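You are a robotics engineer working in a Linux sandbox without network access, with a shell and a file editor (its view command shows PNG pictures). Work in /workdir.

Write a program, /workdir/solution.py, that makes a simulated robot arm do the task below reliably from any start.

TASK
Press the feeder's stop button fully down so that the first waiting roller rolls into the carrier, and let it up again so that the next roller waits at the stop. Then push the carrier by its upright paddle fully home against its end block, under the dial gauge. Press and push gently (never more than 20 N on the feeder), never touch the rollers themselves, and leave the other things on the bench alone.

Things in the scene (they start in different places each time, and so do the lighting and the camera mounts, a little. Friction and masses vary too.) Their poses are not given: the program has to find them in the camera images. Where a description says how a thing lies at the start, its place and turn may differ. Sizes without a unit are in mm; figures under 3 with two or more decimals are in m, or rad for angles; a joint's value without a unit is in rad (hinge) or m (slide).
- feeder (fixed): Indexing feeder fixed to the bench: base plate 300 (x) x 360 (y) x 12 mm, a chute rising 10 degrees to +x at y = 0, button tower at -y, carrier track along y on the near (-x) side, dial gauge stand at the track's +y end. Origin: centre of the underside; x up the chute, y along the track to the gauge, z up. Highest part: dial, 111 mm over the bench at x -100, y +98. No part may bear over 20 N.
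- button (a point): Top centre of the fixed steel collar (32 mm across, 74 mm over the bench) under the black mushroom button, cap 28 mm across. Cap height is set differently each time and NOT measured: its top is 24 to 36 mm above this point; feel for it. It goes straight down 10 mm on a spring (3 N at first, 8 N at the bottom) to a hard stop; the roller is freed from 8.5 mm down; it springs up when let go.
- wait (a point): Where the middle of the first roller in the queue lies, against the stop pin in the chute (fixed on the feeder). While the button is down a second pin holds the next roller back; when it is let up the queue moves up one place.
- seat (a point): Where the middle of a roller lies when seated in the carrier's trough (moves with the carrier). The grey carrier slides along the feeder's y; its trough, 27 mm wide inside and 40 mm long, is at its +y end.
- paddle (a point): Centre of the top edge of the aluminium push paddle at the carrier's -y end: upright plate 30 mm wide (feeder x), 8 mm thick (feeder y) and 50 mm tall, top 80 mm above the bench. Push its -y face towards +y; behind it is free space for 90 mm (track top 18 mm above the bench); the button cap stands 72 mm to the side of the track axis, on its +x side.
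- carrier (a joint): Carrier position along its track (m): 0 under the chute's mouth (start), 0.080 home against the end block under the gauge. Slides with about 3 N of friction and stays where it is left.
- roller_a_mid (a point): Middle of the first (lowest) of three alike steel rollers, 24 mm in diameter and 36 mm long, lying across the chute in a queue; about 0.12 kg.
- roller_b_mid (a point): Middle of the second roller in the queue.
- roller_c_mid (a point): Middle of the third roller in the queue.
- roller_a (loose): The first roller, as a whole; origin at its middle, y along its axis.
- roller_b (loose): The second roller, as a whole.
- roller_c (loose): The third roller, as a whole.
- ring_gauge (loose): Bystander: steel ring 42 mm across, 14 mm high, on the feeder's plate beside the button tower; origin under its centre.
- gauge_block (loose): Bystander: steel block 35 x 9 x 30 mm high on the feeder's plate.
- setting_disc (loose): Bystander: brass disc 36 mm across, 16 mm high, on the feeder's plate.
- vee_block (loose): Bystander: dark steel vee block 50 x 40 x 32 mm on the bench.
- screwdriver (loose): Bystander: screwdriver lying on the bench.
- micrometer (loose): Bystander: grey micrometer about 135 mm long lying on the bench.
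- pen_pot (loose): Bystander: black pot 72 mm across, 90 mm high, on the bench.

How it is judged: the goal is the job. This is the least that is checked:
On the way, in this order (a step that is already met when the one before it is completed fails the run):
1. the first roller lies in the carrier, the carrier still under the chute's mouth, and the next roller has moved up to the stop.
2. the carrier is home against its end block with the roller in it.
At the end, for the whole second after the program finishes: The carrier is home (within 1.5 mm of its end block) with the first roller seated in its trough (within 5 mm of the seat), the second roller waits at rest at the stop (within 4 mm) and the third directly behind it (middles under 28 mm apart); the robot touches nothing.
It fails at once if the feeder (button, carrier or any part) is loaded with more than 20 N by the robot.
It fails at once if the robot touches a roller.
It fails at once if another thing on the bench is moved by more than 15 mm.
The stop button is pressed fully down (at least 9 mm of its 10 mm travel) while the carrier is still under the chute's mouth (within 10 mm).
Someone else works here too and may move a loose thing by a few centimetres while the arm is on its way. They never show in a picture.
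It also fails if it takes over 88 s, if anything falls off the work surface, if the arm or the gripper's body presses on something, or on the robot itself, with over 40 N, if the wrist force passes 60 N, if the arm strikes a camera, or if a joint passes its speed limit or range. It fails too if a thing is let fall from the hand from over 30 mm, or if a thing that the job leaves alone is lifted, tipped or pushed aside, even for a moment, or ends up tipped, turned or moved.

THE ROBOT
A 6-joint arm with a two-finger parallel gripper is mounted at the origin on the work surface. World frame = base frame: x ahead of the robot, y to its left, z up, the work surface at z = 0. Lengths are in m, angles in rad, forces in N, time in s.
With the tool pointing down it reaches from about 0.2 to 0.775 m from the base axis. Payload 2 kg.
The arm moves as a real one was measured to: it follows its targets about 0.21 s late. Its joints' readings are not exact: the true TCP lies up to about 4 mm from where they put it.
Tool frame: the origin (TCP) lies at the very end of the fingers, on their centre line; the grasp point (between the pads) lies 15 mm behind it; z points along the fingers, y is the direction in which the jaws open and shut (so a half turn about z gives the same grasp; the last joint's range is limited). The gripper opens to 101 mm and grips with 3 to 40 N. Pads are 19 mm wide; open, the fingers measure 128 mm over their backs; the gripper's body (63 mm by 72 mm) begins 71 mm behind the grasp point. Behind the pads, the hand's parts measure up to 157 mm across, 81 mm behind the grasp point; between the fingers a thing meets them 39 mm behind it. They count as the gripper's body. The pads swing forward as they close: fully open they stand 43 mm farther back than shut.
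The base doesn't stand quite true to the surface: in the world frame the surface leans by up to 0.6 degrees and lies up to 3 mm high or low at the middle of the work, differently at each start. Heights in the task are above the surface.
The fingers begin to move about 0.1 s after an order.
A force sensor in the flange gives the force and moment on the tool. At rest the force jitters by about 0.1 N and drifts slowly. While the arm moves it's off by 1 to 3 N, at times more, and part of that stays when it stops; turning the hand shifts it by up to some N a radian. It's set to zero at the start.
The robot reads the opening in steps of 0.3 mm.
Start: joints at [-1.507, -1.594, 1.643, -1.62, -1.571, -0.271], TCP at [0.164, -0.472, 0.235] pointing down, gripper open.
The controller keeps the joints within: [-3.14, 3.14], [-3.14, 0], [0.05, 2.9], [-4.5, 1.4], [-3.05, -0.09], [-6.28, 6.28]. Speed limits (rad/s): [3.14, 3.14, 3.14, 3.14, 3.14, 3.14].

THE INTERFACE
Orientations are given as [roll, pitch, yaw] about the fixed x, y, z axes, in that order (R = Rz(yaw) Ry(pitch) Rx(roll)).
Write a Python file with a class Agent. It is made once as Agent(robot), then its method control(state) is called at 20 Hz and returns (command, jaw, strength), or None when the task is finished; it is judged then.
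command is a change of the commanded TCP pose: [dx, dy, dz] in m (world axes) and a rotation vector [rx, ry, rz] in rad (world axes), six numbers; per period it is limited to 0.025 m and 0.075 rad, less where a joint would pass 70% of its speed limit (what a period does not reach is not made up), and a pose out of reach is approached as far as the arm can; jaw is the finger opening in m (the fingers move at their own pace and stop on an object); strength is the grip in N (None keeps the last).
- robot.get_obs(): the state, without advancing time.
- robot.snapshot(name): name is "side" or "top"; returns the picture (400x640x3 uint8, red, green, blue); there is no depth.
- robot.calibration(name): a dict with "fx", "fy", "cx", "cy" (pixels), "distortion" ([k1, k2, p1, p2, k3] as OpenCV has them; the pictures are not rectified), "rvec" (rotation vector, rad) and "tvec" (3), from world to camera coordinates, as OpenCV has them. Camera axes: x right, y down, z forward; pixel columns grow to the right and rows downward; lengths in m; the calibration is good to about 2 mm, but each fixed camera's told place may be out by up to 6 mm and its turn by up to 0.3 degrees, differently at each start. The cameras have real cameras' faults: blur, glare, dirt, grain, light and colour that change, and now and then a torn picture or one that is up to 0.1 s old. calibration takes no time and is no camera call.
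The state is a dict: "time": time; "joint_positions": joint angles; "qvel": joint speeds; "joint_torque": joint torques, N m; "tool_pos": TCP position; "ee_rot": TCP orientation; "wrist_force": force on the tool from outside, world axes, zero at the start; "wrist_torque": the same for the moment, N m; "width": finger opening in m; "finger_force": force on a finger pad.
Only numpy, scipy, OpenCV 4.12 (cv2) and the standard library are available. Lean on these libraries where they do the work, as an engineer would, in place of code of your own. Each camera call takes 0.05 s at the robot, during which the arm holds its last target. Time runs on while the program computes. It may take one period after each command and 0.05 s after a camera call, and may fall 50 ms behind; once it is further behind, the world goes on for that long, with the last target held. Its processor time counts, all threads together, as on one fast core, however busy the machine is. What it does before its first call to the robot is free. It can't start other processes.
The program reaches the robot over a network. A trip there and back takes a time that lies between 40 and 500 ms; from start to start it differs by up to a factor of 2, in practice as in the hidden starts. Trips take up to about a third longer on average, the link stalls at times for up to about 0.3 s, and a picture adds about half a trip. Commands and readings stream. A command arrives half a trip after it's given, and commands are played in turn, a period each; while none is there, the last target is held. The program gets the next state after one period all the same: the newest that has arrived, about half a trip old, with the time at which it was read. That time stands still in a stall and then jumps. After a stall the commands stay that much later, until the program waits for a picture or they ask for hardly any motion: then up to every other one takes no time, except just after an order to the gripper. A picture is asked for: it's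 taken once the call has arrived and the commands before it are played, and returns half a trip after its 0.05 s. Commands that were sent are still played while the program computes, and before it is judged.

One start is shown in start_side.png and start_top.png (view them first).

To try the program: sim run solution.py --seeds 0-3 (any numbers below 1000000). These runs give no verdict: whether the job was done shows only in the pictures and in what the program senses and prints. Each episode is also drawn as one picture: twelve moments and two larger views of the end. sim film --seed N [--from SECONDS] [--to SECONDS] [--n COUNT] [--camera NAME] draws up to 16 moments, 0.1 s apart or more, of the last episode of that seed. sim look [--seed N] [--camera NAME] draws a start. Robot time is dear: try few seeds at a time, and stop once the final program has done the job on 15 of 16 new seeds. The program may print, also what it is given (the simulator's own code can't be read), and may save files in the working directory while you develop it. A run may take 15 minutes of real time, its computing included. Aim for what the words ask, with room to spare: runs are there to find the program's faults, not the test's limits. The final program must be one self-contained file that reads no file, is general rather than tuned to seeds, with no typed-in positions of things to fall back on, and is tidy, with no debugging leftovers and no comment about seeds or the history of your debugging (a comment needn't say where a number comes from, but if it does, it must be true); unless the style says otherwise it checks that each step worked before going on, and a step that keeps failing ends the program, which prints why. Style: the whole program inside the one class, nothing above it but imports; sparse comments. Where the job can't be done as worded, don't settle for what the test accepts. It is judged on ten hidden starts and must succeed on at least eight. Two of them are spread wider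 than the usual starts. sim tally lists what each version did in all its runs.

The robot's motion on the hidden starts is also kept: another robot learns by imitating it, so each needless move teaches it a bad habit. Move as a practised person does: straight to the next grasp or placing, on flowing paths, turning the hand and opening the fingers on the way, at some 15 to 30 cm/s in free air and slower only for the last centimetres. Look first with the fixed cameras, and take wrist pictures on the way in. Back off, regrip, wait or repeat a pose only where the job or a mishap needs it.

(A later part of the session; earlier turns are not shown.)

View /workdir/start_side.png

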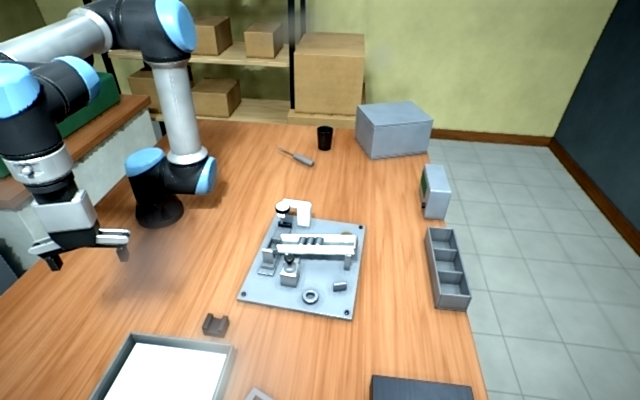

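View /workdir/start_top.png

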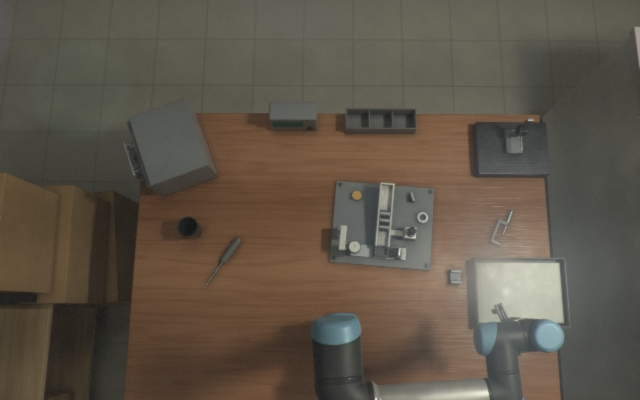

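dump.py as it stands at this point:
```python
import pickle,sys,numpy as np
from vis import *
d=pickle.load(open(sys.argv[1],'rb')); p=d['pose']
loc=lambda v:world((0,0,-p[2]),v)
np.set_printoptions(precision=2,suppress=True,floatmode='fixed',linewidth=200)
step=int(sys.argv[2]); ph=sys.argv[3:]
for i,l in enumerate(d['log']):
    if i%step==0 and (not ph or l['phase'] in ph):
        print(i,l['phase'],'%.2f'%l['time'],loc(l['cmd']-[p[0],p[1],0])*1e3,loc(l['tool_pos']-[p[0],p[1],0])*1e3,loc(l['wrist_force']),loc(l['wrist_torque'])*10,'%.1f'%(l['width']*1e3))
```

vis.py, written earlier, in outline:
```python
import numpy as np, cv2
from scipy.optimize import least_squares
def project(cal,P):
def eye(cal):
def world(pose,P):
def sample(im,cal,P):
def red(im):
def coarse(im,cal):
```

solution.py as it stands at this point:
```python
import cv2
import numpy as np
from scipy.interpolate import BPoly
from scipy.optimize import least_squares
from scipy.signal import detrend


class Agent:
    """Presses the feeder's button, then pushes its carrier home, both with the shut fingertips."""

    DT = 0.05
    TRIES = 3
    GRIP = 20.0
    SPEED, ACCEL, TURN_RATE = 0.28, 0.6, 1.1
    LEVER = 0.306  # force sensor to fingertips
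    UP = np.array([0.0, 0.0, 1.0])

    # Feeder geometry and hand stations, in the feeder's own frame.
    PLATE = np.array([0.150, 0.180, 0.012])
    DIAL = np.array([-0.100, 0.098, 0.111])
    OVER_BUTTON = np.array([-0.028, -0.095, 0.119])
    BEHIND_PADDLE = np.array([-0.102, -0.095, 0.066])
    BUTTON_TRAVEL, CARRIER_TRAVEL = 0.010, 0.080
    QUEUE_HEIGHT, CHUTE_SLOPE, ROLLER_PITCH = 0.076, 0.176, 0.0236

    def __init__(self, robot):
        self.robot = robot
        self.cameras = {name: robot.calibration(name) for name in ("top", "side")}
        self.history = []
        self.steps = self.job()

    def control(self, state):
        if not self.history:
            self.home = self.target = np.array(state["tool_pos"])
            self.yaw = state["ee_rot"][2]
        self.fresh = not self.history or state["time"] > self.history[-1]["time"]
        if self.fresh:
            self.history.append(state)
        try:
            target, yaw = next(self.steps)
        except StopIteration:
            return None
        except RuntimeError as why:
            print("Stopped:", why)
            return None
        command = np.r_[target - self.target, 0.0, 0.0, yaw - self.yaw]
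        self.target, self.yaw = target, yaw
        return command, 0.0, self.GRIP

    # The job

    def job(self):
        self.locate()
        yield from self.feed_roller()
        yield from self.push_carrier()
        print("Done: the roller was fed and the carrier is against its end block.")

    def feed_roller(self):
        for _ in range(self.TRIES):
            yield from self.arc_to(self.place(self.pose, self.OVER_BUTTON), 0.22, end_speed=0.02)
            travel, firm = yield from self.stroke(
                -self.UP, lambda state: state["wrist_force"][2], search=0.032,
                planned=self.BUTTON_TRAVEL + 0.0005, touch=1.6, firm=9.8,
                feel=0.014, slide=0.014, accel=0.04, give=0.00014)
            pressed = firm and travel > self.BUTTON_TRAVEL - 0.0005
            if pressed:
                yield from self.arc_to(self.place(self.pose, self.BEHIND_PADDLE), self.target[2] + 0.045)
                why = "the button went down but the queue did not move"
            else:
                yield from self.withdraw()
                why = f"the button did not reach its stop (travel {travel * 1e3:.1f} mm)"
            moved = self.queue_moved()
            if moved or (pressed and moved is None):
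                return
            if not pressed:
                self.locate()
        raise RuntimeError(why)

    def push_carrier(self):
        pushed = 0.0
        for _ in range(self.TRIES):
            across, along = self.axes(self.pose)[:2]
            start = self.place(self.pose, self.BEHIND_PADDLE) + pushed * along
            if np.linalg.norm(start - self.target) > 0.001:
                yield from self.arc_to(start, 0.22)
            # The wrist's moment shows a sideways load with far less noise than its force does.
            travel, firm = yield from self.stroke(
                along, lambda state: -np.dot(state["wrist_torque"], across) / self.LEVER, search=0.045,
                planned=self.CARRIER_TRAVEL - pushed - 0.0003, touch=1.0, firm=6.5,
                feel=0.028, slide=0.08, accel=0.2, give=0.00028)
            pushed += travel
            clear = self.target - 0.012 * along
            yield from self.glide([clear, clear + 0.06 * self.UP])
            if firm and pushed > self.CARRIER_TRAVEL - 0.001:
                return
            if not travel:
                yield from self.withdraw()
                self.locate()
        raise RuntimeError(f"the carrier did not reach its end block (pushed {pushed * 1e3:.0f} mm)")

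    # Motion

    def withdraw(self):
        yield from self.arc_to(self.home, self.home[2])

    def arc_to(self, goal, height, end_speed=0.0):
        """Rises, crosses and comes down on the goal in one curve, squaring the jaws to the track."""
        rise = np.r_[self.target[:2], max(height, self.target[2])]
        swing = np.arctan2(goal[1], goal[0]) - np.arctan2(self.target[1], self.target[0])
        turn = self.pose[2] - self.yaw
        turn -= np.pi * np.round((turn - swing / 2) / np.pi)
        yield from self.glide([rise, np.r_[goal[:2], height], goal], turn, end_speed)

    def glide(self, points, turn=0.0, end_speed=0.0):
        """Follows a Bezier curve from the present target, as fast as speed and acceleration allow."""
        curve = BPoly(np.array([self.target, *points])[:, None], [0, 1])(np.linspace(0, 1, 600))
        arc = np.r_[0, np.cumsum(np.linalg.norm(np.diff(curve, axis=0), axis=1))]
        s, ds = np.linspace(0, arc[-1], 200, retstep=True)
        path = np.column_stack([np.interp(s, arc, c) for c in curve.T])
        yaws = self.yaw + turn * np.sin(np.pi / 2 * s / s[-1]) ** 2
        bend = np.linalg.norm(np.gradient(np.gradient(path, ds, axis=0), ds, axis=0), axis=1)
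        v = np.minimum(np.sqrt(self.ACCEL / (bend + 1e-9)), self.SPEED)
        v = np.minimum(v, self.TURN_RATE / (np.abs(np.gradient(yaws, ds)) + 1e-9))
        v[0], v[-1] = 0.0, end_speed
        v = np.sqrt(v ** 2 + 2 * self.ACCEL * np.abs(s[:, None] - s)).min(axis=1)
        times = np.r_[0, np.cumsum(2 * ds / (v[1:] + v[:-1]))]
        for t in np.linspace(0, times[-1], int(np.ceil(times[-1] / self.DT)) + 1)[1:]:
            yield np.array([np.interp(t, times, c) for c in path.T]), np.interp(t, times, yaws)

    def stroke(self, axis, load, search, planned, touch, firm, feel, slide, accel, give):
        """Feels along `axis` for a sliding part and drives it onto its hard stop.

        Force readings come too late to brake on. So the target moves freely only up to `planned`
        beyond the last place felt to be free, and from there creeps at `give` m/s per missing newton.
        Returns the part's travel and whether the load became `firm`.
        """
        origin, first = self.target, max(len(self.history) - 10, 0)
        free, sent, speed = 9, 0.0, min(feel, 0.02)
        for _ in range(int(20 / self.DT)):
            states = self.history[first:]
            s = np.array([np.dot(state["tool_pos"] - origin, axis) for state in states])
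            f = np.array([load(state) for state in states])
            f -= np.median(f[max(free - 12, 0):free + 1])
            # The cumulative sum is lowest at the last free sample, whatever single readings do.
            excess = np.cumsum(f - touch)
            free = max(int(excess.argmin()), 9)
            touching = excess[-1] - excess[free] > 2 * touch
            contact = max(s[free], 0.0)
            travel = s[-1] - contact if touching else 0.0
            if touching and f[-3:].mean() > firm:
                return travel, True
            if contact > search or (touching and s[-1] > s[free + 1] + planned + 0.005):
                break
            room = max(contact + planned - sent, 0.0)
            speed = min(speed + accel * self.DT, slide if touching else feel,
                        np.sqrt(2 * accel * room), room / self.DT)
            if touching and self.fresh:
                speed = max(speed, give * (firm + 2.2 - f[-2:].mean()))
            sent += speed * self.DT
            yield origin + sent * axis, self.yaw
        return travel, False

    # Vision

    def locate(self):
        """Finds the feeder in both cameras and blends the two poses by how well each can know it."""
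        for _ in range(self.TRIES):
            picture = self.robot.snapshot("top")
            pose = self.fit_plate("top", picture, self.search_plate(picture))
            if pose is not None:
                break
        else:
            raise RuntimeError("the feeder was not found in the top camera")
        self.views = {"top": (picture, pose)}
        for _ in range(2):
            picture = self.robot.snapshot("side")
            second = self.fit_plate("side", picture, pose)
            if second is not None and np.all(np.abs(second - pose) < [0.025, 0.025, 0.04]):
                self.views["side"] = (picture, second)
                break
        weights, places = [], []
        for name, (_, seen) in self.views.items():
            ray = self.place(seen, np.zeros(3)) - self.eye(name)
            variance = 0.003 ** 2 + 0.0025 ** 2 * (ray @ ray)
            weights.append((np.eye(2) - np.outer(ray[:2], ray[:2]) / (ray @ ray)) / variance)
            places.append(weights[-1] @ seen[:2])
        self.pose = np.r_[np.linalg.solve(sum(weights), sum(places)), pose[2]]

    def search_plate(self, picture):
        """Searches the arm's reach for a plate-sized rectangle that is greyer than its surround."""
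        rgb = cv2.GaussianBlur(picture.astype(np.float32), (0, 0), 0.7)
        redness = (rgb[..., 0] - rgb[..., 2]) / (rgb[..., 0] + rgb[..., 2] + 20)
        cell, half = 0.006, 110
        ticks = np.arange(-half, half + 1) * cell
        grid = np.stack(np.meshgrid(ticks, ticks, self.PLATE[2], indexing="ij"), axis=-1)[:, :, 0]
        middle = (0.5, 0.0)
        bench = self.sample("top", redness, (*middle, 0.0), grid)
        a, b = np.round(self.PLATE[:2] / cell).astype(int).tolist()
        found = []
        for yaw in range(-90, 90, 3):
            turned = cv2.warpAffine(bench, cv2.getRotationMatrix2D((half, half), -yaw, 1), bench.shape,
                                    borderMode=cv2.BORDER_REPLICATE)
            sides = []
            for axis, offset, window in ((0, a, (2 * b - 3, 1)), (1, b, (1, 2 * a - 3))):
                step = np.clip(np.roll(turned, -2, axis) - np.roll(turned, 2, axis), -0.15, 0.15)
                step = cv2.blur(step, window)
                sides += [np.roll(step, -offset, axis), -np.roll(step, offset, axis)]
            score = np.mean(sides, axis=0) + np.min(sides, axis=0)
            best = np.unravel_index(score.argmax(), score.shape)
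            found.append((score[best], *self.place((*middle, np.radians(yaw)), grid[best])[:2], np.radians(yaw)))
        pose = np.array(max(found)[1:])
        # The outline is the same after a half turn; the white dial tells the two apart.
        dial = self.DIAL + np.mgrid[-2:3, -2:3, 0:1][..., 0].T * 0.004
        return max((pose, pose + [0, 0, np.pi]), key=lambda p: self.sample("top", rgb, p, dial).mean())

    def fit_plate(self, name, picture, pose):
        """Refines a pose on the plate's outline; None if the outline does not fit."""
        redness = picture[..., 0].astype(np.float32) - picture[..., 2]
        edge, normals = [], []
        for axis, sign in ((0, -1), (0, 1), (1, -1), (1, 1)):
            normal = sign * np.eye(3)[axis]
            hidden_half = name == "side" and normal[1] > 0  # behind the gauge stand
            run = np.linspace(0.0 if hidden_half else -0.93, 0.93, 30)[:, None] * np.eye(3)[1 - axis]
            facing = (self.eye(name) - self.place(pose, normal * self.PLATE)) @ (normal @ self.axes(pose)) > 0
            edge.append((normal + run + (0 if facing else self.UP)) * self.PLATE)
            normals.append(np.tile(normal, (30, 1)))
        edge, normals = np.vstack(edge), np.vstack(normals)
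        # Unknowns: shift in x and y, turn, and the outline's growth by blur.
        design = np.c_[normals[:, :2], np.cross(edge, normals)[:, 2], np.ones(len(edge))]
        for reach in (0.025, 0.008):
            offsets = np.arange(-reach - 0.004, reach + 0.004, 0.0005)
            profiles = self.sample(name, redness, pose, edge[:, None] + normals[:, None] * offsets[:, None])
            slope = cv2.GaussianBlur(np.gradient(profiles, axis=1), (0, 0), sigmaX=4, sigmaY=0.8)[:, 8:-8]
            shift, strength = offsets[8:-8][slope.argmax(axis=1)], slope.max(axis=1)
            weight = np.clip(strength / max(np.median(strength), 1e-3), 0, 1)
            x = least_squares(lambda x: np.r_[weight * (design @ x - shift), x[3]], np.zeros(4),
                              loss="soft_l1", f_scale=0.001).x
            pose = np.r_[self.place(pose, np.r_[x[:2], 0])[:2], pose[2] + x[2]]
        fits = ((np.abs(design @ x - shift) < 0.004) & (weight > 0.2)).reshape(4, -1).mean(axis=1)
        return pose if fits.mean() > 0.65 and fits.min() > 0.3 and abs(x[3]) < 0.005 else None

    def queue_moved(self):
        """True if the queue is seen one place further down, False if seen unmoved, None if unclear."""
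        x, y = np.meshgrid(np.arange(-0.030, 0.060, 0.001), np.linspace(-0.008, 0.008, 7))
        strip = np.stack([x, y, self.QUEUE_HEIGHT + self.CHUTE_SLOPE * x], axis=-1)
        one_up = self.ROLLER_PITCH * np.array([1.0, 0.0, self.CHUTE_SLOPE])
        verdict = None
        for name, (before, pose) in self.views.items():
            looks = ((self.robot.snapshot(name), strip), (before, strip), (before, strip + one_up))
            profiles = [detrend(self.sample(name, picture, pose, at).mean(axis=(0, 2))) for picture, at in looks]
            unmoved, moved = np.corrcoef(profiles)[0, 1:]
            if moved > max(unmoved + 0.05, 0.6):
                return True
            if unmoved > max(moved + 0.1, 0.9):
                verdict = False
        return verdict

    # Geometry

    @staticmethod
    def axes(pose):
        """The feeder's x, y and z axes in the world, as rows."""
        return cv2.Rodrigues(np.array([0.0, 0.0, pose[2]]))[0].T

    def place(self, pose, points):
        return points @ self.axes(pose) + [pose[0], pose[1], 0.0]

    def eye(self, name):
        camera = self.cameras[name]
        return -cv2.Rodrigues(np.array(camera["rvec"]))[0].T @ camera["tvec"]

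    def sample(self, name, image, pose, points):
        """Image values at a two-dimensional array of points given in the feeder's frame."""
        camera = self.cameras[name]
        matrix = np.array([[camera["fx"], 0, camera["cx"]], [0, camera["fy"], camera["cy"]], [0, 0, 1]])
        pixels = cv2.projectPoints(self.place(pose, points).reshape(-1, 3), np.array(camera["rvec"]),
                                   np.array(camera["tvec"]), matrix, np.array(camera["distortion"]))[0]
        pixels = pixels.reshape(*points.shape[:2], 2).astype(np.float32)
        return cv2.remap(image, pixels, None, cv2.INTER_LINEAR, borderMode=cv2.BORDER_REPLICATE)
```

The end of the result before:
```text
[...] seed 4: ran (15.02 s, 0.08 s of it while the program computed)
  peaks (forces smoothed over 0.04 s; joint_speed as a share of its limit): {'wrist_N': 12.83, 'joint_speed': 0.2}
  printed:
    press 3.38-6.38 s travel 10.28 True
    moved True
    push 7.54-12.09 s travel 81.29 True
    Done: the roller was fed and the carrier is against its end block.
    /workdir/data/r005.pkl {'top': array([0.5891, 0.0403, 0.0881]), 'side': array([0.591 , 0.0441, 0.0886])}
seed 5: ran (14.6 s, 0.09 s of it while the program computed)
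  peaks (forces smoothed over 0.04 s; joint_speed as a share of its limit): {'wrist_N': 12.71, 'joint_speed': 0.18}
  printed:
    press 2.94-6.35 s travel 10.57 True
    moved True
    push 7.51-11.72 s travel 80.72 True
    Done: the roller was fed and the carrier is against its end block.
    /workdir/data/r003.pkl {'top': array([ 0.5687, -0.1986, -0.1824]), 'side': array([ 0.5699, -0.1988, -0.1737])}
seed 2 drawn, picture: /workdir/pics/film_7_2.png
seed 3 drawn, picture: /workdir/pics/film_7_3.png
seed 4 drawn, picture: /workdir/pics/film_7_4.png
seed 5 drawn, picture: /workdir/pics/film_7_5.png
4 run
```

```bash
cd /workdir; python3 dump.py data/r006.pkl 1 | sed -n 40,125p; echo; python3 dump.py data/r004.pkl 2 press push
```

```text
39 go 2.58 [ -40.80 -100.42  147.32] [-131.94 -140.31  190.87] [-0.47  1.26 -0.00] [ 0.08 -0.04 -0.10] -0.0
40 go 2.62 [-35.22 -98.06 140.56] [-123.78 -136.85  188.40] [-0.05  1.23  0.49] [-0.05 -0.06 -0.03] -0.0
41 go 2.67 [-31.48 -96.47 134.14] [-111.60 -131.69  184.43] [-1.37  1.42 -0.40] [-0.10 -0.18 -0.14] -0.0
42 go 2.73 [-29.35 -95.57 128.48] [ -95.56 -124.90  178.44] [ 1.12  1.76 -1.33] [ 0.06 -0.13 -0.01] -0.0
43 go 2.79 [-28.36 -95.15 123.93] [ -81.98 -119.13  172.46] [-0.10  1.12 -0.56] [-0.02 -0.54 -0.07] -0.0
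44 go 2.84 [-28.07 -95.03 120.95] [ -71.08 -114.45  166.80] [ 0.32  0.93 -1.13] [ 0.31 -0.79  0.01] -0.0
45 go 2.88 [-28.00 -95.00 119.00] [ -62.78 -110.83  161.76] [-0.37  2.37 -0.36] [ 0.31 -0.86 -0.10] -0.0
46 press 2.92 [-28.00 -95.00 118.30] [ -55.45 -107.57  156.60] [ 0.09  2.59 -0.75] [ 0.41 -1.30 -0.08] -0.0
47 press 2.98 [-28.00 -95.00 117.60] [ -47.06 -103.78  149.63] [ 0.65  1.37 -0.20] [ 0.44 -0.96 -0.00] -0.0
48 press 3.03 [-28.00 -95.00 116.90] [ -41.39 -101.23  143.76] [0.49 1.07 0.09] [ 0.36 -0.99 -0.05] -0.0
49 press 3.09 [-28.00 -95.00 116.20] [-36.47 -98.96 137.19] [ 0.43  1.82 -0.23] [ 0.29 -0.93 -0.11] -0.0
50 press 3.13 [-28.00 -95.00 115.50] [-34.00 -97.76 132.91] [0.38 1.82 0.17] [ 0.12 -0.74  0.02] -0.0
51 press 3.17 [-28.00 -95.00 114.80] [-32.50 -97.03 129.89] [ 0.21  1.72 -0.27] [ 0.09 -0.71 -0.17] -0.0
52 press 3.23 [-28.00 -95.00 114.10] [-30.46 -96.09 125.24] [-0.07  0.56 -0.21] [ 0.03 -0.41 -0.03] -0.0
53 press 3.27 [-28.00 -95.00 113.40] [-29.67 -95.73 123.04] [ 0.01  1.18 -0.60] [ 0.06 -0.23 -0.10] -0.0
54 press 3.33 [-28.00 -95.00 112.70] [-29.00 -95.40 120.72] [0.33 1.06 0.10] [-0.01 -0.12 -0.06] -0.0
55 press 3.38 [-28.00 -95.00 112.00] [-28.63 -95.23 119.26] [0.57 1.14 0.07] [-0.05 -0.11  0.03] -0.0
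56 press 3.43 [-28.00 -95.00 111.30] [-28.40 -95.15 118.09] [ 0.09  1.21 -0.09] [-0.12 -0.12 -0.07] -0.0
57 press 3.48 [-28.00 -95.00 110.60] [-28.24 -95.09 117.11] [-0.13  1.07  0.41] [-0.10 -0.05 -0.06] -0.0
58 press 3.53 [-28.00 -95.00 109.90] [-28.15 -95.05 116.22] [0.22 0.67 0.35] [-0.12 -0.02 -0.01] -0.0
59 press 3.58 [-28.00 -95.00 109.20] [-28.10 -95.04 115.40] [0.07 0.96 1.02] [-0.22  0.00  0.05] -0.0
60 press 3.63 [-28.00 -95.00 108.50] [-28.06 -95.02 114.64] [0.16 1.26 0.63] [-0.21 -0.07  0.06] -0.0
61 press 3.68 [-28.00 -95.00 107.80] [-28.04 -95.01 113.91] [-0.30  0.65  0.50] [-0.21  0.01 -0.09] -0.0
62 press 3.72 [-28.00 -95.00 107.10] [-28.03 -95.02 113.42] [-0.56  0.94  0.11] [-0.11  0.02 -0.09] -0.0
63 press 3.78 [-28.00 -95.00 106.40] [-28.02 -95.01 112.46] [-0.49  1.79  0.74] [-0.26  0.02  0.00] -0.0
64 press 3.83 [-28.00 -95.00 105.70] [-28.01 -94.99 111.86] [-0.44  1.80  0.77] [-0.26 -0.03 -0.14] -0.0
65 press 3.88 [-28.00 -95.00 105.00] [-28.01 -95.01 111.04] [-0.20  1.60  0.81] [-0.24  0.01 -0.06] -0.0
66 press 3.94 [-28.00 -95.00 104.30] [-28.01 -95.00 110.22] [0.27 1.77 0.69] [-0.25 -0.02 -0.03] -0.0
67 press 3.98 [-28.00 -95.00 103.60] [-28.01 -95.01 109.64] [0.12 1.52 0.27] [-0.14 -0.05 -0.04] -0.0
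68 press 4.02 [-28.00 -95.00 102.90] [-28.01 -95.00 109.17] [-0.18  1.06 -0.25] [-0.08 -0.08  0.00] -0.0
69 press 4.08 [-28.00 -95.00 102.20] [-28.01 -95.00 108.34] [0.92 0.98 0.54] [-0.18  0.08  0.06] -0.0
70 press 4.14 [-28.00 -95.00 101.50] [-28.01 -95.00 107.42] [-0.18  0.84  0.70] [-0.22  0.03  0.01] -0.0
71 press 4.17 [-28.00 -95.00 100.80] [-28.00 -95.01 107.06] [-0.78  1.08  0.46] [-0.21  0.05 -0.02] -0.0
72 press 4.23 [-28.00 -95.00 100.10] [-28.00 -95.00 106.13] [-0.51  1.66  0.92] [-0.36  0.02 -0.01] -0.0
73 press 4.28 [-28.00 -95.00  99.40] [-28.01 -95.01 105.43] [0.70 1.47 0.75] [-0.26  0.10  0.03] -0.0
74 press 4.31 [-28.00 -95.00  98.70] [-28.01 -95.00 105.08] [0.50 1.29 0.45] [-0.18  0.05  0.04] -0.0
75 press 4.39 [-28.00 -95.00  98.00] [-28.00 -95.01 103.91] [0.88 1.20 0.76] [-0.28  0.09  0.09] -0.0
76 press 4.44 [-28.00 -95.00  97.30] [-28.01 -95.01 103.21] [0.84 1.92 0.75] [-0.28  0.04  0.08] -0.0
77 press 4.48 [-28.00 -95.00  96.60] [-28.01 -95.00 102.63] [0.59 1.80 0.56] [-0.23  0.09  0.08] -0.0
78 press 4.53 [-28.00 -95.00  95.90] [-28.00 -94.99 101.93] [-0.25  1.91  1.19] [-0.24 -0.02 -0.00] -0.0
79 press 4.56 [-28.00 -95.00  95.20] [-28.01 -95.01 101.58] [0.43 1.89 1.13] [-0.33  0.04  0.02] -0.0
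80 press 4.62 [-28.00 -95.00  94.50] [-28.01 -95.00 100.65] [0.14 1.45 0.47] [-0.25 -0.03  0.02] -0.0
81 press 4.68 [-28.00 -95.00  93.80] [-28.01 -95.00  99.84] [-0.13  0.86  0.77] [-0.22  0.01 -0.01] -0.0
82 press 4.73 [-28.00 -95.00  93.10] [-27.98 -95.05  99.21] [0.30 1.63 2.68] [0.72 1.67 0.06] 0.0
83 press 4.78 [-28.00 -95.00  92.40] [-27.98 -95.05  98.68] [0.56 1.45 1.92] [1.03 2.09 0.03] 0.0
84 press 4.83 [-28.00 -95.00  91.70] [-27.98 -95.07  98.02] [-0.20  2.13  2.29] [1.10 2.42 0.06] 0.0
85 press 4.88 [-28.00 -95.00  91.00] [-27.96 -95.07  97.25] [0.04 1.40 3.38] [1.35 2.83 0.10] 0.0
86 press 4.92 [-28.00 -95.00  90.30] [-27.96 -95.08  96.68] [-0.95  1.60  3.36] [1.57 3.08 0.01] 0.0
87 press 4.98 [-28.00 -95.00  89.60] [-27.96 -95.08  95.88] [-0.85  1.83  3.19] [1.82 3.50 0.03] 0.0
88 press 5.03 [-28.00 -95.00  88.95] [-27.95 -95.09  95.32] [-0.69  2.29  3.41] [1.97 3.71 0.05] 0.0
89 press 5.06 [-28.00 -95.00  88.42] [-27.95 -95.09  94.86] [-1.27  2.20  3.69] [ 2.21  3.90 -0.07] 0.0
90 press 5.13 [-28.00 -95.00  87.99] [-27.94 -95.09  93.85] [-1.45  1.89  4.36] [ 2.44  4.32 -0.03] 0.0
91 press 5.17 [-28.00 -95.00  87.68] [-27.94 -95.10  93.40] [-1.27  1.93  4.56] [ 2.53  4.48 -0.04] 0.0
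92 press 5.23 [-28.00 -95.00  87.52] [-27.93 -95.11  92.50] [-1.95  2.09  6.09] [ 2.49  5.25 -0.08] 0.0
93 press 5.28 [-28.00 -95.00  87.47] [-27.91 -95.14  91.88] [-2.28  2.48  6.66] [ 3.53  6.17 -0.17] 0.0
94 press 5.33 [-28.00 -95.00  87.43] [-27.90 -95.15  91.33] [-2.07  2.43  6.95] [ 3.62  6.40 -0.10] 0.0
95 press 5.38 [-28.00 -95.00  87.39] [-27.90 -95.16  90.70] [-2.79  3.28  7.45] [ 3.83  6.80 -0.25] 0.0
96 press 5.44 [-28.00 -95.00  87.36] [-27.89 -95.16  89.93] [-2.80  3.41  7.99] [ 4.09  7.19 -0.12] 0.0
97 press 5.49 [-28.00 -95.00  87.32] [-27.90 -95.17  89.42] [-2.75  3.01  8.10] [ 4.13  7.49 -0.19] 0.0
98 press 5.53 [-28.00 -95.00  87.30] [-27.86 -95.26  89.17] [-3.85  3.20 11.97] [ 4.78 10.60 -0.19] 0.0
99 go 5.58 [-28.03 -95.01  88.69] [-27.83 -95.34  89.05] [-4.85  3.90 14.51] [ 6.30 13.62 -0.28] 0.0
100 go 5.63 [-28.06 -95.03  90.25] [-27.79 -95.39  88.97] [-5.01  3.73 15.69] [ 7.01 14.85 -0.30] 0.0
101 go 5.68 [-28.31 -95.13  93.88] [-27.73 -95.44  88.94] [-4.82  3.49 16.47] [ 6.99 14.91 -0.21] 0.0
102 go 5.73 [-28.94 -95.40  98.88] [-27.72 -95.47  88.89] [-5.03  3.76 17.41] [ 7.41 15.86 -0.24] 0.0
103 go 5.78 [-30.28 -95.97 105.21] [-27.71 -95.49  88.87] [-5.29  4.08 18.26] [ 7.73 16.54 -0.28] 0.0
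104 go 5.83 [-32.71 -97.00 112.73] [-27.71 -95.51  88.86] [-5.35  3.87 18.39] [ 7.92 16.86 -0.28] 0.0
105 go 5.88 [-36.60 -98.64 121.15] [-27.77 -95.43  88.97] [-4.61  3.73 15.62] [ 8.12 14.68 -0.30] 0.0
106 go 5.93 [ -42.18 -101.01  130.06] [-27.83 -95.30  89.27] [-3.45  3.53  9.56] [ 6.64  9.06 -0.29] 0.0
107 go 5.97 [ -49.45 -104.09  138.98] [-27.95 -95.21  89.86] [-1.74  2.65  6.91] [ 2.93  4.14 -0.18] 0.0
108 go 6.03 [ -58.53 -107.94  147.82] [-28.08 -95.24  92.00] [0.14 2.84 5.36] [ 3.18 -0.81 -0.06] 0.0
109 go 6.09 [ -68.75 -112.27  155.95] [-28.39 -95.31  95.72] [3.42 3.35 2.78] [  4.64 -10.94  -0.06] 0.0
110 go 6.14 [ -79.53 -116.84  163.17] [-29.37 -95.68 100.11] [ 1.42  1.70 -0.49] [ 0.72 -2.16  0.07] 0.0
111 go 6.19 [ -90.72 -121.58  169.63] [-31.37 -96.41 105.49] [-0.11  1.19 -0.72] [ 0.30 -0.53 -0.04] -0.0
112 go 6.21 [-102.21 -126.45  175.44] [-32.16 -96.75 107.56] [ 0.06  1.60 -1.05] [ 0.23 -0.72 -0.06] -0.0
113 go 6.28 [-113.92 -131.41  180.71] [-37.20 -99.04 118.25] [ 0.34  1.38 -0.90] [ 0.39 -1.03 -0.02] -0.0
114 go 6.33 [-125.80 -136.44  185.50] [ -42.23 -101.31  126.18] [ 1.15  2.04 -1.04] [ 0.39 -0.98  0.03] -0.0
115 go 6.38 [-137.81 -141.53  189.88] [ -47.51 -103.69  133.00] [ 0.43  2.58 -0.36] [ 0.29 -0.99 -0.07] -0.0
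116 go 6.42 [-149.94 -146.67  193.89] [ -55.08 -107.07  141.19] [ 0.66  1.05 -0.31] [ 0.29 -0.82 -0.01] -0.0
117 go 6.48 [-162.14 -151.84  197.59] [ -65.30 -111.58  150.34] [0.73 2.17 0.42] [ 0.17 -0.62 -0.07] -0.0
118 go 6.53 [-174.42 -157.04  201.00] [ -73.35 -115.10  156.48] [ 0.92  0.95 -0.72] [ 0.19 -0.49 -0.10] -0.0
119 go 6.57 [-186.76 -162.27  204.16] [ -81.91 -118.76  162.19] [ 1.20  1.92 -0.76] [ 0.18 -0.29  0.02] -0.0
120 go 6.63 [-199.14 -167.52  207.08] [ -96.29 -125.00  170.68] [-0.65  0.81  0.30] [-0.05 -0.25  0.08] -0.0
121 go 6.66 [-211.57 -172.78  209.79] [-101.87 -127.40  173.59] [-0.49  0.23 -1.12] [ 0.15 -0.26  0.02] -0.0
122 go 6.73 [-224.03 -178.06  212.30] [-119.09 -134.75  181.57] [ 1.36  1.19 -0.57] [-0.04 -0.16  0.07] -0.0
123 go 6.79 [-236.52 -183.36  214.63] [-132.83 -140.61  187.08] [ 0.88  2.10 -0.46] [-0.01 -0.13 -0.00] -0.0
124 go 6.81 [-249.04 -188.66  216.80] [-136.80 -142.29  188.54] [1.60 1.86 1.47] [-0.20 -0.00  0.02] -0.0

46 press 2.91 [-28.00 -95.00 117.60] [ -46.27 -124.93  159.84] [-1.51 -0.20 -2.19] [ 0.80 -0.27 -0.03] -0.0
48 press 3.03 [-28.00 -95.00 116.20] [ -35.83 -108.18  143.87] [-0.85 -0.00 -1.11] [ 1.06 -0.56  0.01] -0.0
50 press 3.14 [-28.00 -95.00 114.80] [ -31.18 -100.38  131.85] [-1.27 -0.01 -0.99] [ 0.66 -0.22 -0.14] -0.0
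52 press 3.22 [-28.00 -95.00 113.40] [-29.66 -97.71 125.91] [-0.65 -1.25 -0.73] [ 0.29 -0.07 -0.10] -0.0
54 press 3.33 [-28.00 -95.00 112.00] [-28.56 -95.90 120.60] [-1.18 -0.88 -0.84] [ 0.03  0.22 -0.07] -0.0
56 press 3.43 [-28.00 -95.00 110.60] [-28.24 -95.34 117.96] [-1.61 -0.86 -0.52] [-0.03  0.22 -0.02] -0.0
58 press 3.55 [-28.00 -95.00 109.20] [-28.08 -95.12 115.82] [-1.57 -0.29 -0.17] [ 0.02  0.27 -0.14] -0.0
60 press 3.63 [-28.00 -95.00 107.80] [-28.03 -95.06 114.52] [-1.27 -0.83 -1.58] [-0.01  0.26 -0.11] -0.0
62 press 3.74 [-28.00 -95.00 106.40] [-28.01 -95.02 112.93] [-1.30  0.23 -0.35] [ 0.05  0.19 -0.07] -0.0
64 press 3.83 [-28.00 -95.00 105.00] [-28.01 -95.01 111.75] [-1.28 -0.19 -0.75] [ 0.04  0.22 -0.03] -0.0
66 press 3.93 [-28.00 -95.00 103.60] [-28.01 -95.00 110.22] [-0.86 -0.17 -0.70] [ 0.00  0.16 -0.03] -0.0
68 press 4.04 [-28.00 -95.00 102.20] [-28.00 -95.01 108.70] [-1.00 -0.55 -0.64] [-0.04  0.22 -0.07] -0.0
70 press 4.14 [-28.00 -95.00 100.80] [-28.00 -95.00 107.30] [-1.18 -0.57 -0.47] [-0.01  0.26 -0.05] -0.0
72 press 4.24 [-28.00 -95.00  99.40] [-28.00 -95.01 105.91] [-1.05 -0.21 -0.45] [-0.06  0.20  0.03] -0.0
74 press 4.31 [-28.00 -95.00  98.00] [-28.00 -95.01 104.97] [-1.30 -0.63 -0.63] [ 0.01  0.21 -0.06] -0.0
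76 press 4.43 [-28.00 -95.00  96.60] [-28.01 -95.00 103.21] [-1.75 -0.98 -0.15] [-0.06  0.27 -0.13] -0.0
78 press 4.53 [-28.00 -95.00  95.20] [-28.01 -95.00 101.93] [-1.43 -0.87  0.32] [-0.09  0.17 -0.13] -0.0
80 press 4.64 [-28.00 -95.00  93.80] [-28.00 -95.01 100.29] [-1.86  0.22 -0.44] [0.01 0.21 0.01] -0.0
82 press 4.75 [-28.00 -95.00  92.40] [-28.00 -95.00  98.78] [-1.44 -0.51  0.79] [-0.76  1.03 -0.01] -0.0
84 press 4.83 [-28.00 -95.00  91.00] [-27.96 -95.04  97.84] [-2.72  0.43  2.11] [0.23 2.66 0.05] 0.0
86 press 4.94 [-28.00 -95.00  89.66] [-27.93 -95.04  96.26] [-2.54 -0.55  2.00] [ 0.23  3.48 -0.09] 0.0
88 press 5.03 [-28.00 -95.00  88.73] [-27.92 -95.05  95.02] [-2.04 -0.34  2.13] [ 0.35  4.01 -0.02] 0.0
90 press 5.14 [-28.00 -95.00  88.28] [-27.90 -95.05  93.54] [-2.07 -0.22  3.53] [0.56 4.68 0.12] 0.0
92 press 5.23 [-28.00 -95.00  88.17] [-27.89 -95.06  92.30] [-2.60  0.22  3.44] [0.73 5.21 0.17] 0.0
94 press 5.34 [-28.00 -95.00  88.06] [-27.86 -95.08  90.94] [-3.21 -0.09  5.06] [0.79 6.69 0.04] 0.0
96 press 5.43 [-28.00 -95.00  87.97] [-27.84 -95.09  89.98] [-3.16 -0.34  6.34] [0.74 7.58 0.10] 0.0
98 press 5.53 [-28.00 -95.00  87.90] [-27.83 -95.10  89.33] [-2.73 -0.18  6.30] [0.84 7.99 0.11] 0.0
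100 press 5.64 [-28.00 -95.00  87.82] [-27.82 -95.10  88.89] [-2.82 -0.30  6.54] [0.93 8.37 0.17] 0.0
102 press 5.74 [-28.00 -95.00  87.76] [-27.78 -95.10  88.70] [-2.59  0.12  7.16] [0.96 7.59 0.06] 0.0
104 press 5.81 [-28.00 -95.00  87.69] [-27.78 -95.11  88.61] [-2.48 -0.14  7.30] [0.94 7.59 0.07] 0.0
106 press 5.94 [-28.00 -95.00  87.64] [-27.76 -95.13  88.53] [-3.13 -0.02  8.39] [0.96 9.74 0.10] 0.0
108 press 6.04 [-28.00 -95.00  87.60] [-27.75 -95.14  88.49] [-3.64 -0.09  9.42] [ 0.96 10.67  0.16] 0.0
132 push 7.24 [-102.00  -93.60   66.00] [-85.14 -95.23 104.30] [-0.59 -0.59 -0.66] [-0.04  0.76 -0.08] -0.0
134 push 7.74 [-102.00  -90.80   66.00] [-101.81  -95.00   67.07] [-1.03 -0.57 -0.86] [-0.09  0.26  0.01] -0.0
136 push 7.83 [-102.00  -88.00   66.00] [-101.93  -95.00   66.44] [-0.86 -0.21 -1.03] [-0.04  0.20 -0.04] -0.0
138 push 7.94 [-102.00  -85.20   66.00] [-101.97  -94.75   66.16] [-0.98 -0.61 -0.57] [-0.28  0.19  0.04] -0.0
140 push 8.04 [-102.00  -82.40   66.00] [-102.00  -93.53   66.05] [-1.08 -0.43 -0.31] [-0.16  0.15  0.05] -0.0
142 push 8.14 [-102.00  -79.60   66.00] [-102.00  -91.55   66.01] [-1.41 -0.85 -1.17] [-0.13  0.30 -0.09] -0.0
144 push 8.24 [-102.00  -76.80   66.00] [-102.00  -89.11   66.01] [-1.13 -0.76 -1.20] [-0.08  0.18 -0.02] -0.0
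146 push 8.34 [-102.00  -74.00   66.00] [-102.01  -86.49   65.99] [-1.10 -1.26 -0.61] [-0.11  0.24 -0.15] -0.0
148 push 8.43 [-102.00  -71.20   66.00] [-101.99  -84.09   66.00] [-1.08 -0.85 -0.72] [-0.00  0.25 -0.14] -0.0
150 push 8.54 [-102.00  -68.40   66.00] [-101.99  -81.25   66.00] [-1.03 -0.82 -1.23] [-0.08  0.20 -0.11] -0.0
152 push 8.64 [-102.00  -65.60   66.00] [-101.99  -78.54   66.00] [-1.23 -0.29 -1.19] [-0.03  0.19 -0.08] -0.0
154 push 8.72 [-102.00  -62.80   66.00] [-102.00  -76.47   65.99] [-1.61 -0.38 -0.85] [-0.07  0.27 -0.04] -0.0
156 push 8.84 [-102.00  -60.00   66.00] [-101.99  -73.00   66.01] [-1.41 -0.45 -1.03] [-0.07  0.23 -0.07] -0.0
158 push 8.93 [-102.00  -56.70   66.00] [-101.99  -70.72   66.03] [-1.00 -3.48 -1.32] [-10.27   0.46   0.13] -0.0
160 push 9.04 [-102.00  -51.40   66.00] [-101.98  -67.80   66.04] [-1.41 -3.53 -1.33] [-10.52   0.71   0.12] -0.0
162 push 9.14 [-102.00  -44.10   66.00] [-101.97  -65.02   66.05] [-1.29 -4.28 -0.61] [-10.60   0.86   0.03] -0.0
164 push 9.24 [-102.00  -36.10   66.00] [-101.96  -62.20   66.06] [-1.70 -4.19 -0.18] [-10.73   1.08   0.16] -0.0
166 push 9.34 [-102.00  -28.10   66.00] [-101.96  -58.92   66.07] [-2.29 -4.49 -0.70] [-11.18   1.63   0.12] -0.0
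168 push 9.44 [-102.00  -20.10   66.00] [-101.94  -54.41   66.08] [-2.14 -4.16  0.19] [-11.55   2.35   0.18] -0.0
170 push 9.54 [-102.00  -12.10   66.00] [-101.92  -48.34   66.10] [-1.69 -4.35  1.41] [-11.72   3.31   0.26] -0.0
172 push 9.64 [-102.00   -4.10   66.00] [-101.89  -41.18   66.12] [-2.72 -3.62  0.85] [-11.63   4.40   0.40] -0.0
174 push 9.75 [-102.00    2.35   66.00] [-101.88  -32.88   66.15] [-2.14 -4.37  2.18] [-11.61   5.22   0.28] -0.0
176 push 9.84 [-102.00    6.58   66.00] [-101.86  -25.65   66.16] [-2.94 -4.47  2.09] [-11.56   5.75   0.36] -0.0
178 push 9.94 [-102.00    8.11   66.00] [-101.84  -17.70   66.18] [-2.49 -4.34  3.54] [-11.51   5.23   0.30] -0.0
180 push 10.03 [-102.00    8.25   66.00] [-101.82  -10.50   66.19] [-2.98 -3.37  1.69] [-11.11   5.03   0.45] -0.0
182 push 10.14 [-102.00    8.39   66.00] [-101.81   -2.94   66.20] [-2.79 -4.09  2.85] [-10.61   4.07   0.26] -0.0
184 push 10.24 [-102.00    8.54   66.00] [-101.81    2.33   66.21] [-1.35 -4.46  2.33] [-9.94  3.44  0.14] -0.0
186 push 10.34 [-102.00    8.70   66.00] [-101.81    5.45   66.23] [-2.51 -4.02  2.41] [-9.60  2.91  0.17] -0.0
188 push 10.44 [-102.00    8.85   66.00] [-101.81    6.90   66.23] [-3.06 -3.66  2.15] [-9.33  2.76  0.20] -0.0
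190 push 10.54 [-102.00    9.01   66.00] [-101.82    7.57   66.23] [-2.31 -3.27  3.04] [-9.39  2.67  0.23] -0.0
192 push 10.64 [-102.00    9.17   66.00] [-101.81    7.93   66.23] [-2.21 -3.58  1.96] [-9.49  1.93  0.17] -0.0
194 push 10.74 [-102.00    9.33   66.00] [-101.81    8.16   66.22] [-1.62 -3.59  1.93] [-9.44  1.89  0.20] -0.0
196 push 10.82 [-102.00    9.48   66.00] [-101.82    8.29   66.21] [-1.66 -3.61  2.19] [-9.53  1.95  0.18] -0.0
198 push 10.94 [-102.00    9.64   66.00] [-101.81    8.51   66.22] [-1.73 -3.64  2.42] [-9.47  2.03  0.14] -0.0
200 push 11.04 [-102.00    9.80   66.00] [-101.81    8.67   66.22] [-1.81 -3.69  2.35] [-9.52  1.99  0.10] -0.0
202 push 11.08 [-102.00    9.88   66.00] [-101.81    8.74   66.22] [-1.51 -3.33  2.09] [-9.42  2.02  0.24] -0.0
204 push 11.25 [-102.00   10.02   66.00] [-101.81    8.93   66.22] [-2.05 -4.43  2.41] [-12.36   2.42   0.23] -0.0
206 push 11.33 [-102.00   10.14   66.00] [-101.81    8.97   66.23] [-1.87 -5.15  2.25] [-14.73   2.79   0.27] -0.0
208 push 11.43 [-102.00   10.24   66.00] [-101.81    9.01   66.24] [-2.11 -6.04  2.33] [-17.49   3.13   0.28] -0.0
210 push 11.54 [-102.00   10.31   66.00] [-101.81    9.05   66.24] [-2.31 -6.95  2.46] [-19.86   3.46   0.30] -0.0
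```

```bash
cd /workdir; cat > an.py <<'E'
import pickle,sys,numpy as np,glob
from vis import *
np.set_printoptions(precision=2,suppress=True,floatmode='fixed',linewidth=220)
for fn in sys.argv[1:]:
    d=pickle.load(open(fn,'rb')); p=d['pose']; L=[d['log'][0]]
    for l in d['log'][1:]:
        if l['time']>L[-1]['time']: L.append(l)
    loc=lambda v:world((0,0,-p[2]),v)
    P=np.array([loc(l['tool_pos']-[p[0],p[1],0])*1e3 for l in L])
    F=np.array([loc([-l['wrist_torque'][1]/.306,l['wrist_torque'][0]/.306,l['wrist_force'][2]]) for l in L])
    print(fn,'pose',p,'side-top',loc(np.r_[(d['views'].get('side',d['views']['top'])[1]-d['views']['top'][1])[:2],0])[:2]*1e3, 'T %.1f'%L[-1]['time'])
    for ph,ax,s0 in(('press',2,119),('push',1,-92)):
        I=[i for i,l in enumerate(L) if l['phase']==ph and (P[i,2]<s0 if ax==2 else P[i,1]>s0)]
        E=[np.linalg.norm((F[i]-np.median(F[i-7:i],0))*[3,3,.5]) for i in I]
        k=next(j for j,e in enumerate(E) if e>.9); i=I[k]; D=F-np.median(F[i-7:i],0)
        e=np.linalg.norm(D[i:i+6]*[3,3,.5],axis=1)
        m=i+np.linalg.norm(D[i:I[-1]+12],axis=1).argmax()
        print('  ',ph,'free max %.2f'%max(E[:k] or [0]),'first',E[0].round(2),'contact',e,'at',P[i-1,ax].round(1),'end',P[m,ax].round(1),'trav %.1f'%abs(P[m,ax]-P[i-1,ax]),'peak',D[m],'%.1f'%np.linalg.norm(D[m]))
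E
python3 an.py data/r00*.pkl
cat > sn.py <<'E'
import pickle,sys
from vis import *
T=[]
for fn in sys.argv[1:]:
    d=pickle.load(open(fn,'rb'));row=[]
    S=d['snaps']; pick=[S[2],S[-2],S[-1]]
    for n,im,ob in pick:
        cal=d['cal'][n]
        o=project(cal,world(d['pose'],[-.05,.0,.07])).round().astype(int)-[40,40]
        t=cv2.resize(im[o[1]:o[1]+80,o[0]:o[0]+80,::-1],(300,300),interpolation=cv2.INTER_CUBIC)
        cv2.putText(t,fn[5:9],(5,15),0,.5,(0,255,0)); row.append(t)
    T.append(np.hstack(row))
if len(T)%2: T.append(T[0]*0)
cv2.imwrite('m.png',np.vstack([np.hstack(T[i:i+2]) for i in range(0,len(T),2)]))
E
python3 sn.py data/r00*.pkl
```

View /workdir/m.png

```text
data/r003.pkl pose [ 0.57 -0.20 -0.18] side-top [ 1.22 -0.06] T 12.4
   press free max 0.85 first 0.85 contact [2.52 2.57 2.99 3.55 3.92 4.46] at 104.5 end 93.9 trav 10.6 peak [-4.27  1.37 11.76] 12.6
   push free max 0.80 first 0.36 contact [10.66 10.35  9.77  9.89  9.98 10.06] at -79.0 end 1.8 trav 80.8 peak [-0.74 -8.96  1.39] 9.1
data/r004.pkl pose [ 0.56 -0.06 -0.24] side-top [ 2.77 -0.32] T 12.3
   press free max 0.53 first 0.53 contact [1.15 2.31 2.66 3.03 3.39 3.69] at 99.5 end 88.4 trav 11.1 peak [-4.32  0.34 11.81] 12.6
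   push free max 0.35 first 0.27 contact [10.05 10.33 10.30 10.31 10.38 10.35] at -71.6 end 9.2 trav 80.8 peak [-1.34 -8.78  3.66] 9.6
data/r005.pkl pose [0.59 0.04 0.09] side-top [2.27 3.64] T 12.8
   press free max 0.59 first 0.58 contact [1.91 3.09 3.75 4.00 4.68 5.08] at 104.0 end 92.9 trav 11.2 peak [-5.13  0.10 12.42] 13.4
   push free max 0.54 first 0.15 contact [10.31 10.39 10.22 10.18 10.22 10.43] at -78.6 end 2.8 trav 81.4 peak [ 0.15 -9.16 -1.65] 9.3
data/r006.pkl pose [ 0.58 -0.13  0.15] side-top [-3.17  1.51] T 15.6
   press free max 0.51 first 0.34 contact [2.09 2.44 2.78 3.41 3.70 4.13] at 99.8 end 88.9 trav 11.0 peak [-5.50  2.67 17.62] 18.7
   push free max 0.36 first 0.16 contact [ 6.46 10.87 10.49 10.39 10.34 10.50] at -80.0 end 1.8 trav 81.8 peak [ 0.76 -8.84 -0.03] 8.9
```

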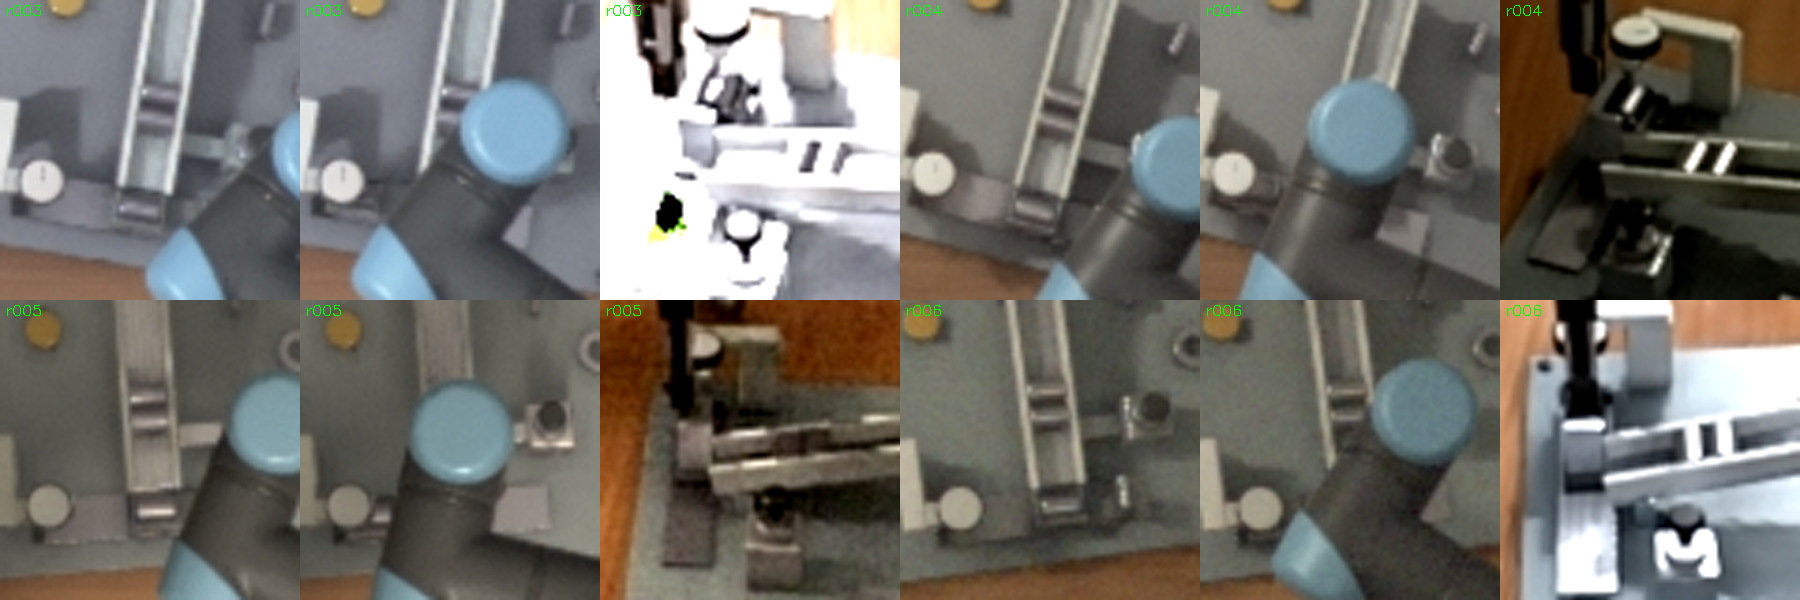

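```bash
cd /workdir; python3 - <<'E'
s=open('solution.py').read()
def rep(a,b):
    global s
    assert s.count(a)==1,a
    s=s.replace(a,b)
rep('''    DIAL = np.array([-0.100, 0.098, 0.111])
''','')
rep('''-0.095, 0.119])''','''-0.095, 0.120])''')
rep('''[-0.102, -0.095, 0.066]''','''[-0.102, -0.098, 0.066]''')
rep('''            yield from self.arc_to(self.place(self.pose, self.OVER_BUTTON), 0.22, end_speed=0.02)
            travel, firm = yield from self.stroke(
                -self.UP, lambda state: state["wrist_force"][2], search=0.032,
                planned=self.BUTTON_TRAVEL + 0.0005, touch=1.6, firm=9.8,
                feel=0.014, slide=0.014, accel=0.04, give=0.00014)
            pressed = firm and travel > self.BUTTON_TRAVEL - 0.0005
''','''            yield from self.arc_to(self.place(self.pose, self.OVER_BUTTON), 0.19, end_speed=0.02)
            travel, firm = yield from self.stroke(
                -self.UP, search=0.034, planned=self.BUTTON_TRAVEL + 0.0005, touch=1.0, firm=9.6,
                feel=0.014, slide=0.014, accel=0.04, give=0.00015)
            pressed = firm and travel > self.BUTTON_TRAVEL - 0.0007
''')
rep("self.target[2] + 0.045","self.target[2] + 0.033")
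rep("across, along = self.axes(self.pose)[:2]","along = self.axes(self.pose)[1]")
rep('''arc_to(start, 0.22)
            # The wrist's moment shows a sideways load with far less noise than its force does.
            travel, firm = yield from self.stroke(
                along, lambda state: -np.dot(state["wrist_torque"], across) / self.LEVER, search=0.045,
                planned=self.CARRIER_TRAVEL - pushed - 0.0003, touch=1.0, firm=6.5,
                feel=0.028, slide=0.08, accel=0.2, give=0.00028)
''','''arc_to(start, 0.15)
            travel, firm = yield from self.stroke(
                along, search=0.045, planned=self.CARRIER_TRAVEL - pushed, touch=2.5, firm=6.5,
                feel=0.028, slide=0.08, accel=0.2, give=0.00028)
''')
rep('''        yield from self.glide([rise, np.r_[goal[:2], height], goal], turn, end_speed)''',
'''        yield from self.glide([rise, rise, above, above, goal], turn, end_speed)''')
rep('''        swing =''','''        above = np.r_[goal[:2], height]
        swing =''')
a=s.index('    def stroke('); b=s.index('    # Vision')
s=s[:a]+'''    def stroke(self, axis, search, planned, touch, firm, feel, slide, accel, give):
        """Feels along `axis` for a sliding part and drives it onto its hard stop.

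        Force readings come too late to brake on. So the target moves freely only up to `planned`
        beyond the last place felt to be free, and from there creeps at `give` m/s per missing newton.
        Returns the part's travel and whether the load became `firm`.
        """
        origin, first = self.target, len(self.history) - 6
        free, sent, speed = 5, 0.0, min(feel, 0.02)
        for _ in range(int(20 / self.DT)):
            states = self.history[first:]
            s = np.array([np.dot(state["tool_pos"] - origin, axis) for state in states])
            force = np.array([self.tip_force(state) for state in states])
            force -= np.median(force[free - 4:free + 1], axis=0)
            load = -force @ axis
            # The cumulative sum is lowest at the last free sample, whatever single readings do.
            excess = np.cumsum(np.linalg.norm(force * self.TOUCH_WEIGHTS, axis=1) - touch)
            clear = max(np.count_nonzero(s < 0.002) - 1, 5)
            free = clear + excess[clear:].argmin()
            touching = excess[-1] - excess[free] > 2 * touch
            contact = max(s[free], 0.0)
            travel = s[-1] - contact if touching else 0.0
            if touching and load[-3:].mean() > firm:
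                return travel, True
            if contact > search or (touching and s[-1] > s[free + 1] + planned + 0.005):
                break
            room = max(contact + planned - sent, 0.0)
            speed = min(speed + accel * self.DT, slide if touching else feel,
                        np.sqrt(2 * accel * room), room / self.DT)
            if touching and self.fresh:
                speed = max(speed, give * (firm + 2.2 - load[-2:].mean()))
            sent += speed * self.DT
            yield origin + sent * axis, self.yaw
        return travel, False

    def tip_force(self, state):
        """Force on the fingertips; its level part comes from the wrist's moment, which is far less noisy."""
        moment = state["wrist_torque"]
        return -moment[1] / self.LEVER, moment[0] / self.LEVER, state["wrist_force"][2]

'''+s[b:]
rep('''    UP = ''','''    TOUCH_WEIGHTS = np.array([3.0, 3.0, 0.5])  # even a downward touch shows first as sideways drag
    UP = ''')
rep('''        pose = np.array(max(found)[1:])
        # The outline is the same after a half turn; the white dial tells the two apart.
        dial = self.DIAL + np.mgrid[-2:3, -2:3, 0:1][..., 0].T * 0.004
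        return max((pose, pose + [0, 0, np.pi]), key=lambda p: self.sample("top", rgb, p, dial).mean())
''','''        return np.array(max(found)[1:])
''')
rep('''        for yaw in range(-90, 90, 3):''','''        for yaw in range(-90, 90, 3):  # the carrier track is on the side nearer the robot''')
rep("[0.025, 0.025, 0.04]","[0.035, 0.035, 0.04]")
rep("(0.025, 0.008)","(0.028, 0.008)")
rep('''            if moved > max(unmoved + 0.05, 0.6):
                return True
            if unmoved > max(moved + 0.1, 0.9):''','''            if moved > 0.7 and 1 - moved < 0.6 * (1 - unmoved):
                return True
            if unmoved > 0.9 and 1 - unmoved < 0.3 * (1 - moved):''')
open('solution.py','w').write(s)
E
sed -i 's/i-7:i/i-5:i/g; s/2,119)/2,118)/; s/1,-92)/1,-96)/' an.py
cat > off2.py <<'E'
import pickle,sys,numpy as np,cv2
from solution import Agent
from vis import world
np.set_printoptions(precision=3,suppress=True)
class R:
    def __init__(s,d): s.d=d
    def calibration(s,n): return s.d['cal'][n]
    def snapshot(s,n): return s.im[n]
oc=np.corrcoef
def cc(p): c=oc(p); print('   ',c[0,1:],end=''); return c
np.corrcoef=cc
for fn in sys.argv[1:]:
    d=pickle.load(open(fn,'rb')); r=R(d); a=Agent(r); S=d['snaps']
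    r.im=dict(top=S[0][1],side=S[1][1]); a.locate(); print(fn,list(a.views),(a.pose-d['pose'])*1e3,end='')
    V=a.views
    r.im=dict(top=[x for x in S[2:] if x[0]=='top'][0][1],side=S[-1][1])
    for n in V:
        a.views={n:V[n]}; print(n,a.queue_moved(),end='')
    print()
E
python3 off2.py data/r0*.pkl; cat solution.py tail.txt > dbg.py; sim run dbg.py --seeds 22,26,29,11 || true
(for s in $(seq 40 119); do p=$(sim look --seed $s --camera top | sed 's/picture: //'); mv $p looks/top_$s.png; done)
```

```text
data/r003.pkl ['top', 'side'] [0.017 0.01  0.   ]    [0.757 0.964]top True    [0.853 0.894]side None
data/r004.pkl ['top', 'side'] [0. 0. 0.]    [0.835 0.977]top True    [0.616 0.948]side True
data/r005.pkl ['top', 'side'] [ 0.  0. -0.]    [0.659 0.903]top True    [0.789 0.791]side None
data/r006.pkl ['top', 'side'] [-0.  0. -0.]    [0.825 0.991]top True    [0.731 0.973]side True
seed 22: ran (16.49 s, 0.09 s of it while the program computed)
  peaks (forces smoothed over 0.04 s; joint_speed as a share of its limit): {'wrist_N': 11.79, 'joint_speed': 0.19}
  printed:
    press 3.69-7.93 s travel 10.90 True
    moved True
    push 9.10-13.52 s travel 81.16 True
    Done: the roller was fed and the carrier is against its end block.
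    /workdir/data/r010.pkl {'top': array([0.6012, 0.0225, 0.6101]), 'side': array([0.5986, 0.0284, 0.6082])}
seed 26: ran (15.88 s, 0.09 s of it while the program computed)
  peaks (forces smoothed over 0.04 s; joint_speed as a share of its limit): {'wrist_N': 11.76, 'joint_speed': 0.19}
  printed:
    press 3.56-7.62 s travel 10.79 True
    moved True
    push 8.80-12.93 s travel 80.65 True
    Done: the roller was fed and the carrier is against its end block.
    /workdir/data/r008.pkl {'top': array([0.5074, 0.0103, 0.667 ]), 'side': array([0.5148, 0.0066, 0.6716])}
seed 29: ran (16.19 s, 0.09 s of it while the program computed)
  peaks (forces smoothed over 0.04 s; joint_speed as a share of its limit): {'wrist_N': 11.97, 'joint_speed': 0.21}
  printed:
    press 3.19-6.94 s travel 11.09 True
    moved True
    push 8.15-13.48 s travel 82.44 True
    Done: the roller was fed and the carrier is against its end block.
    /workdir/data/r009.pkl {'top': array([ 0.5749, -0.0065, -0.595 ]), 'side': array([ 0.575 , -0.0063, -0.6038])}
seed 11: ran (15.19 s, 0.1 s of it while the program computed)
  peaks (forces smoothed over 0.04 s; joint_speed as a share of its limit): {'wrist_N': 12.03, 'joint_speed': 0.19}
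  printed:
    press 3.21-6.22 s travel 10.37 True
    moved True
    push 7.46-12.29 s travel 81.84 True
    Done: the roller was fed and the carrier is against its end block.
    /workdir/data/r007.pkl {'top': array([ 0.56  , -0.0488,  0.0662]), 'side': array([ 0.5682, -0.0474,  0.0669])}
seed 11 drawn, picture: /workdir/pics/film_11_11.png
seed 22 drawn, picture: /workdir/pics/film_11_22.png
seed 26 drawn, picture: /workdir/pics/film_11_26.png
seed 29 drawn, picture: /workdir/pics/film_11_29.png
4 run
```

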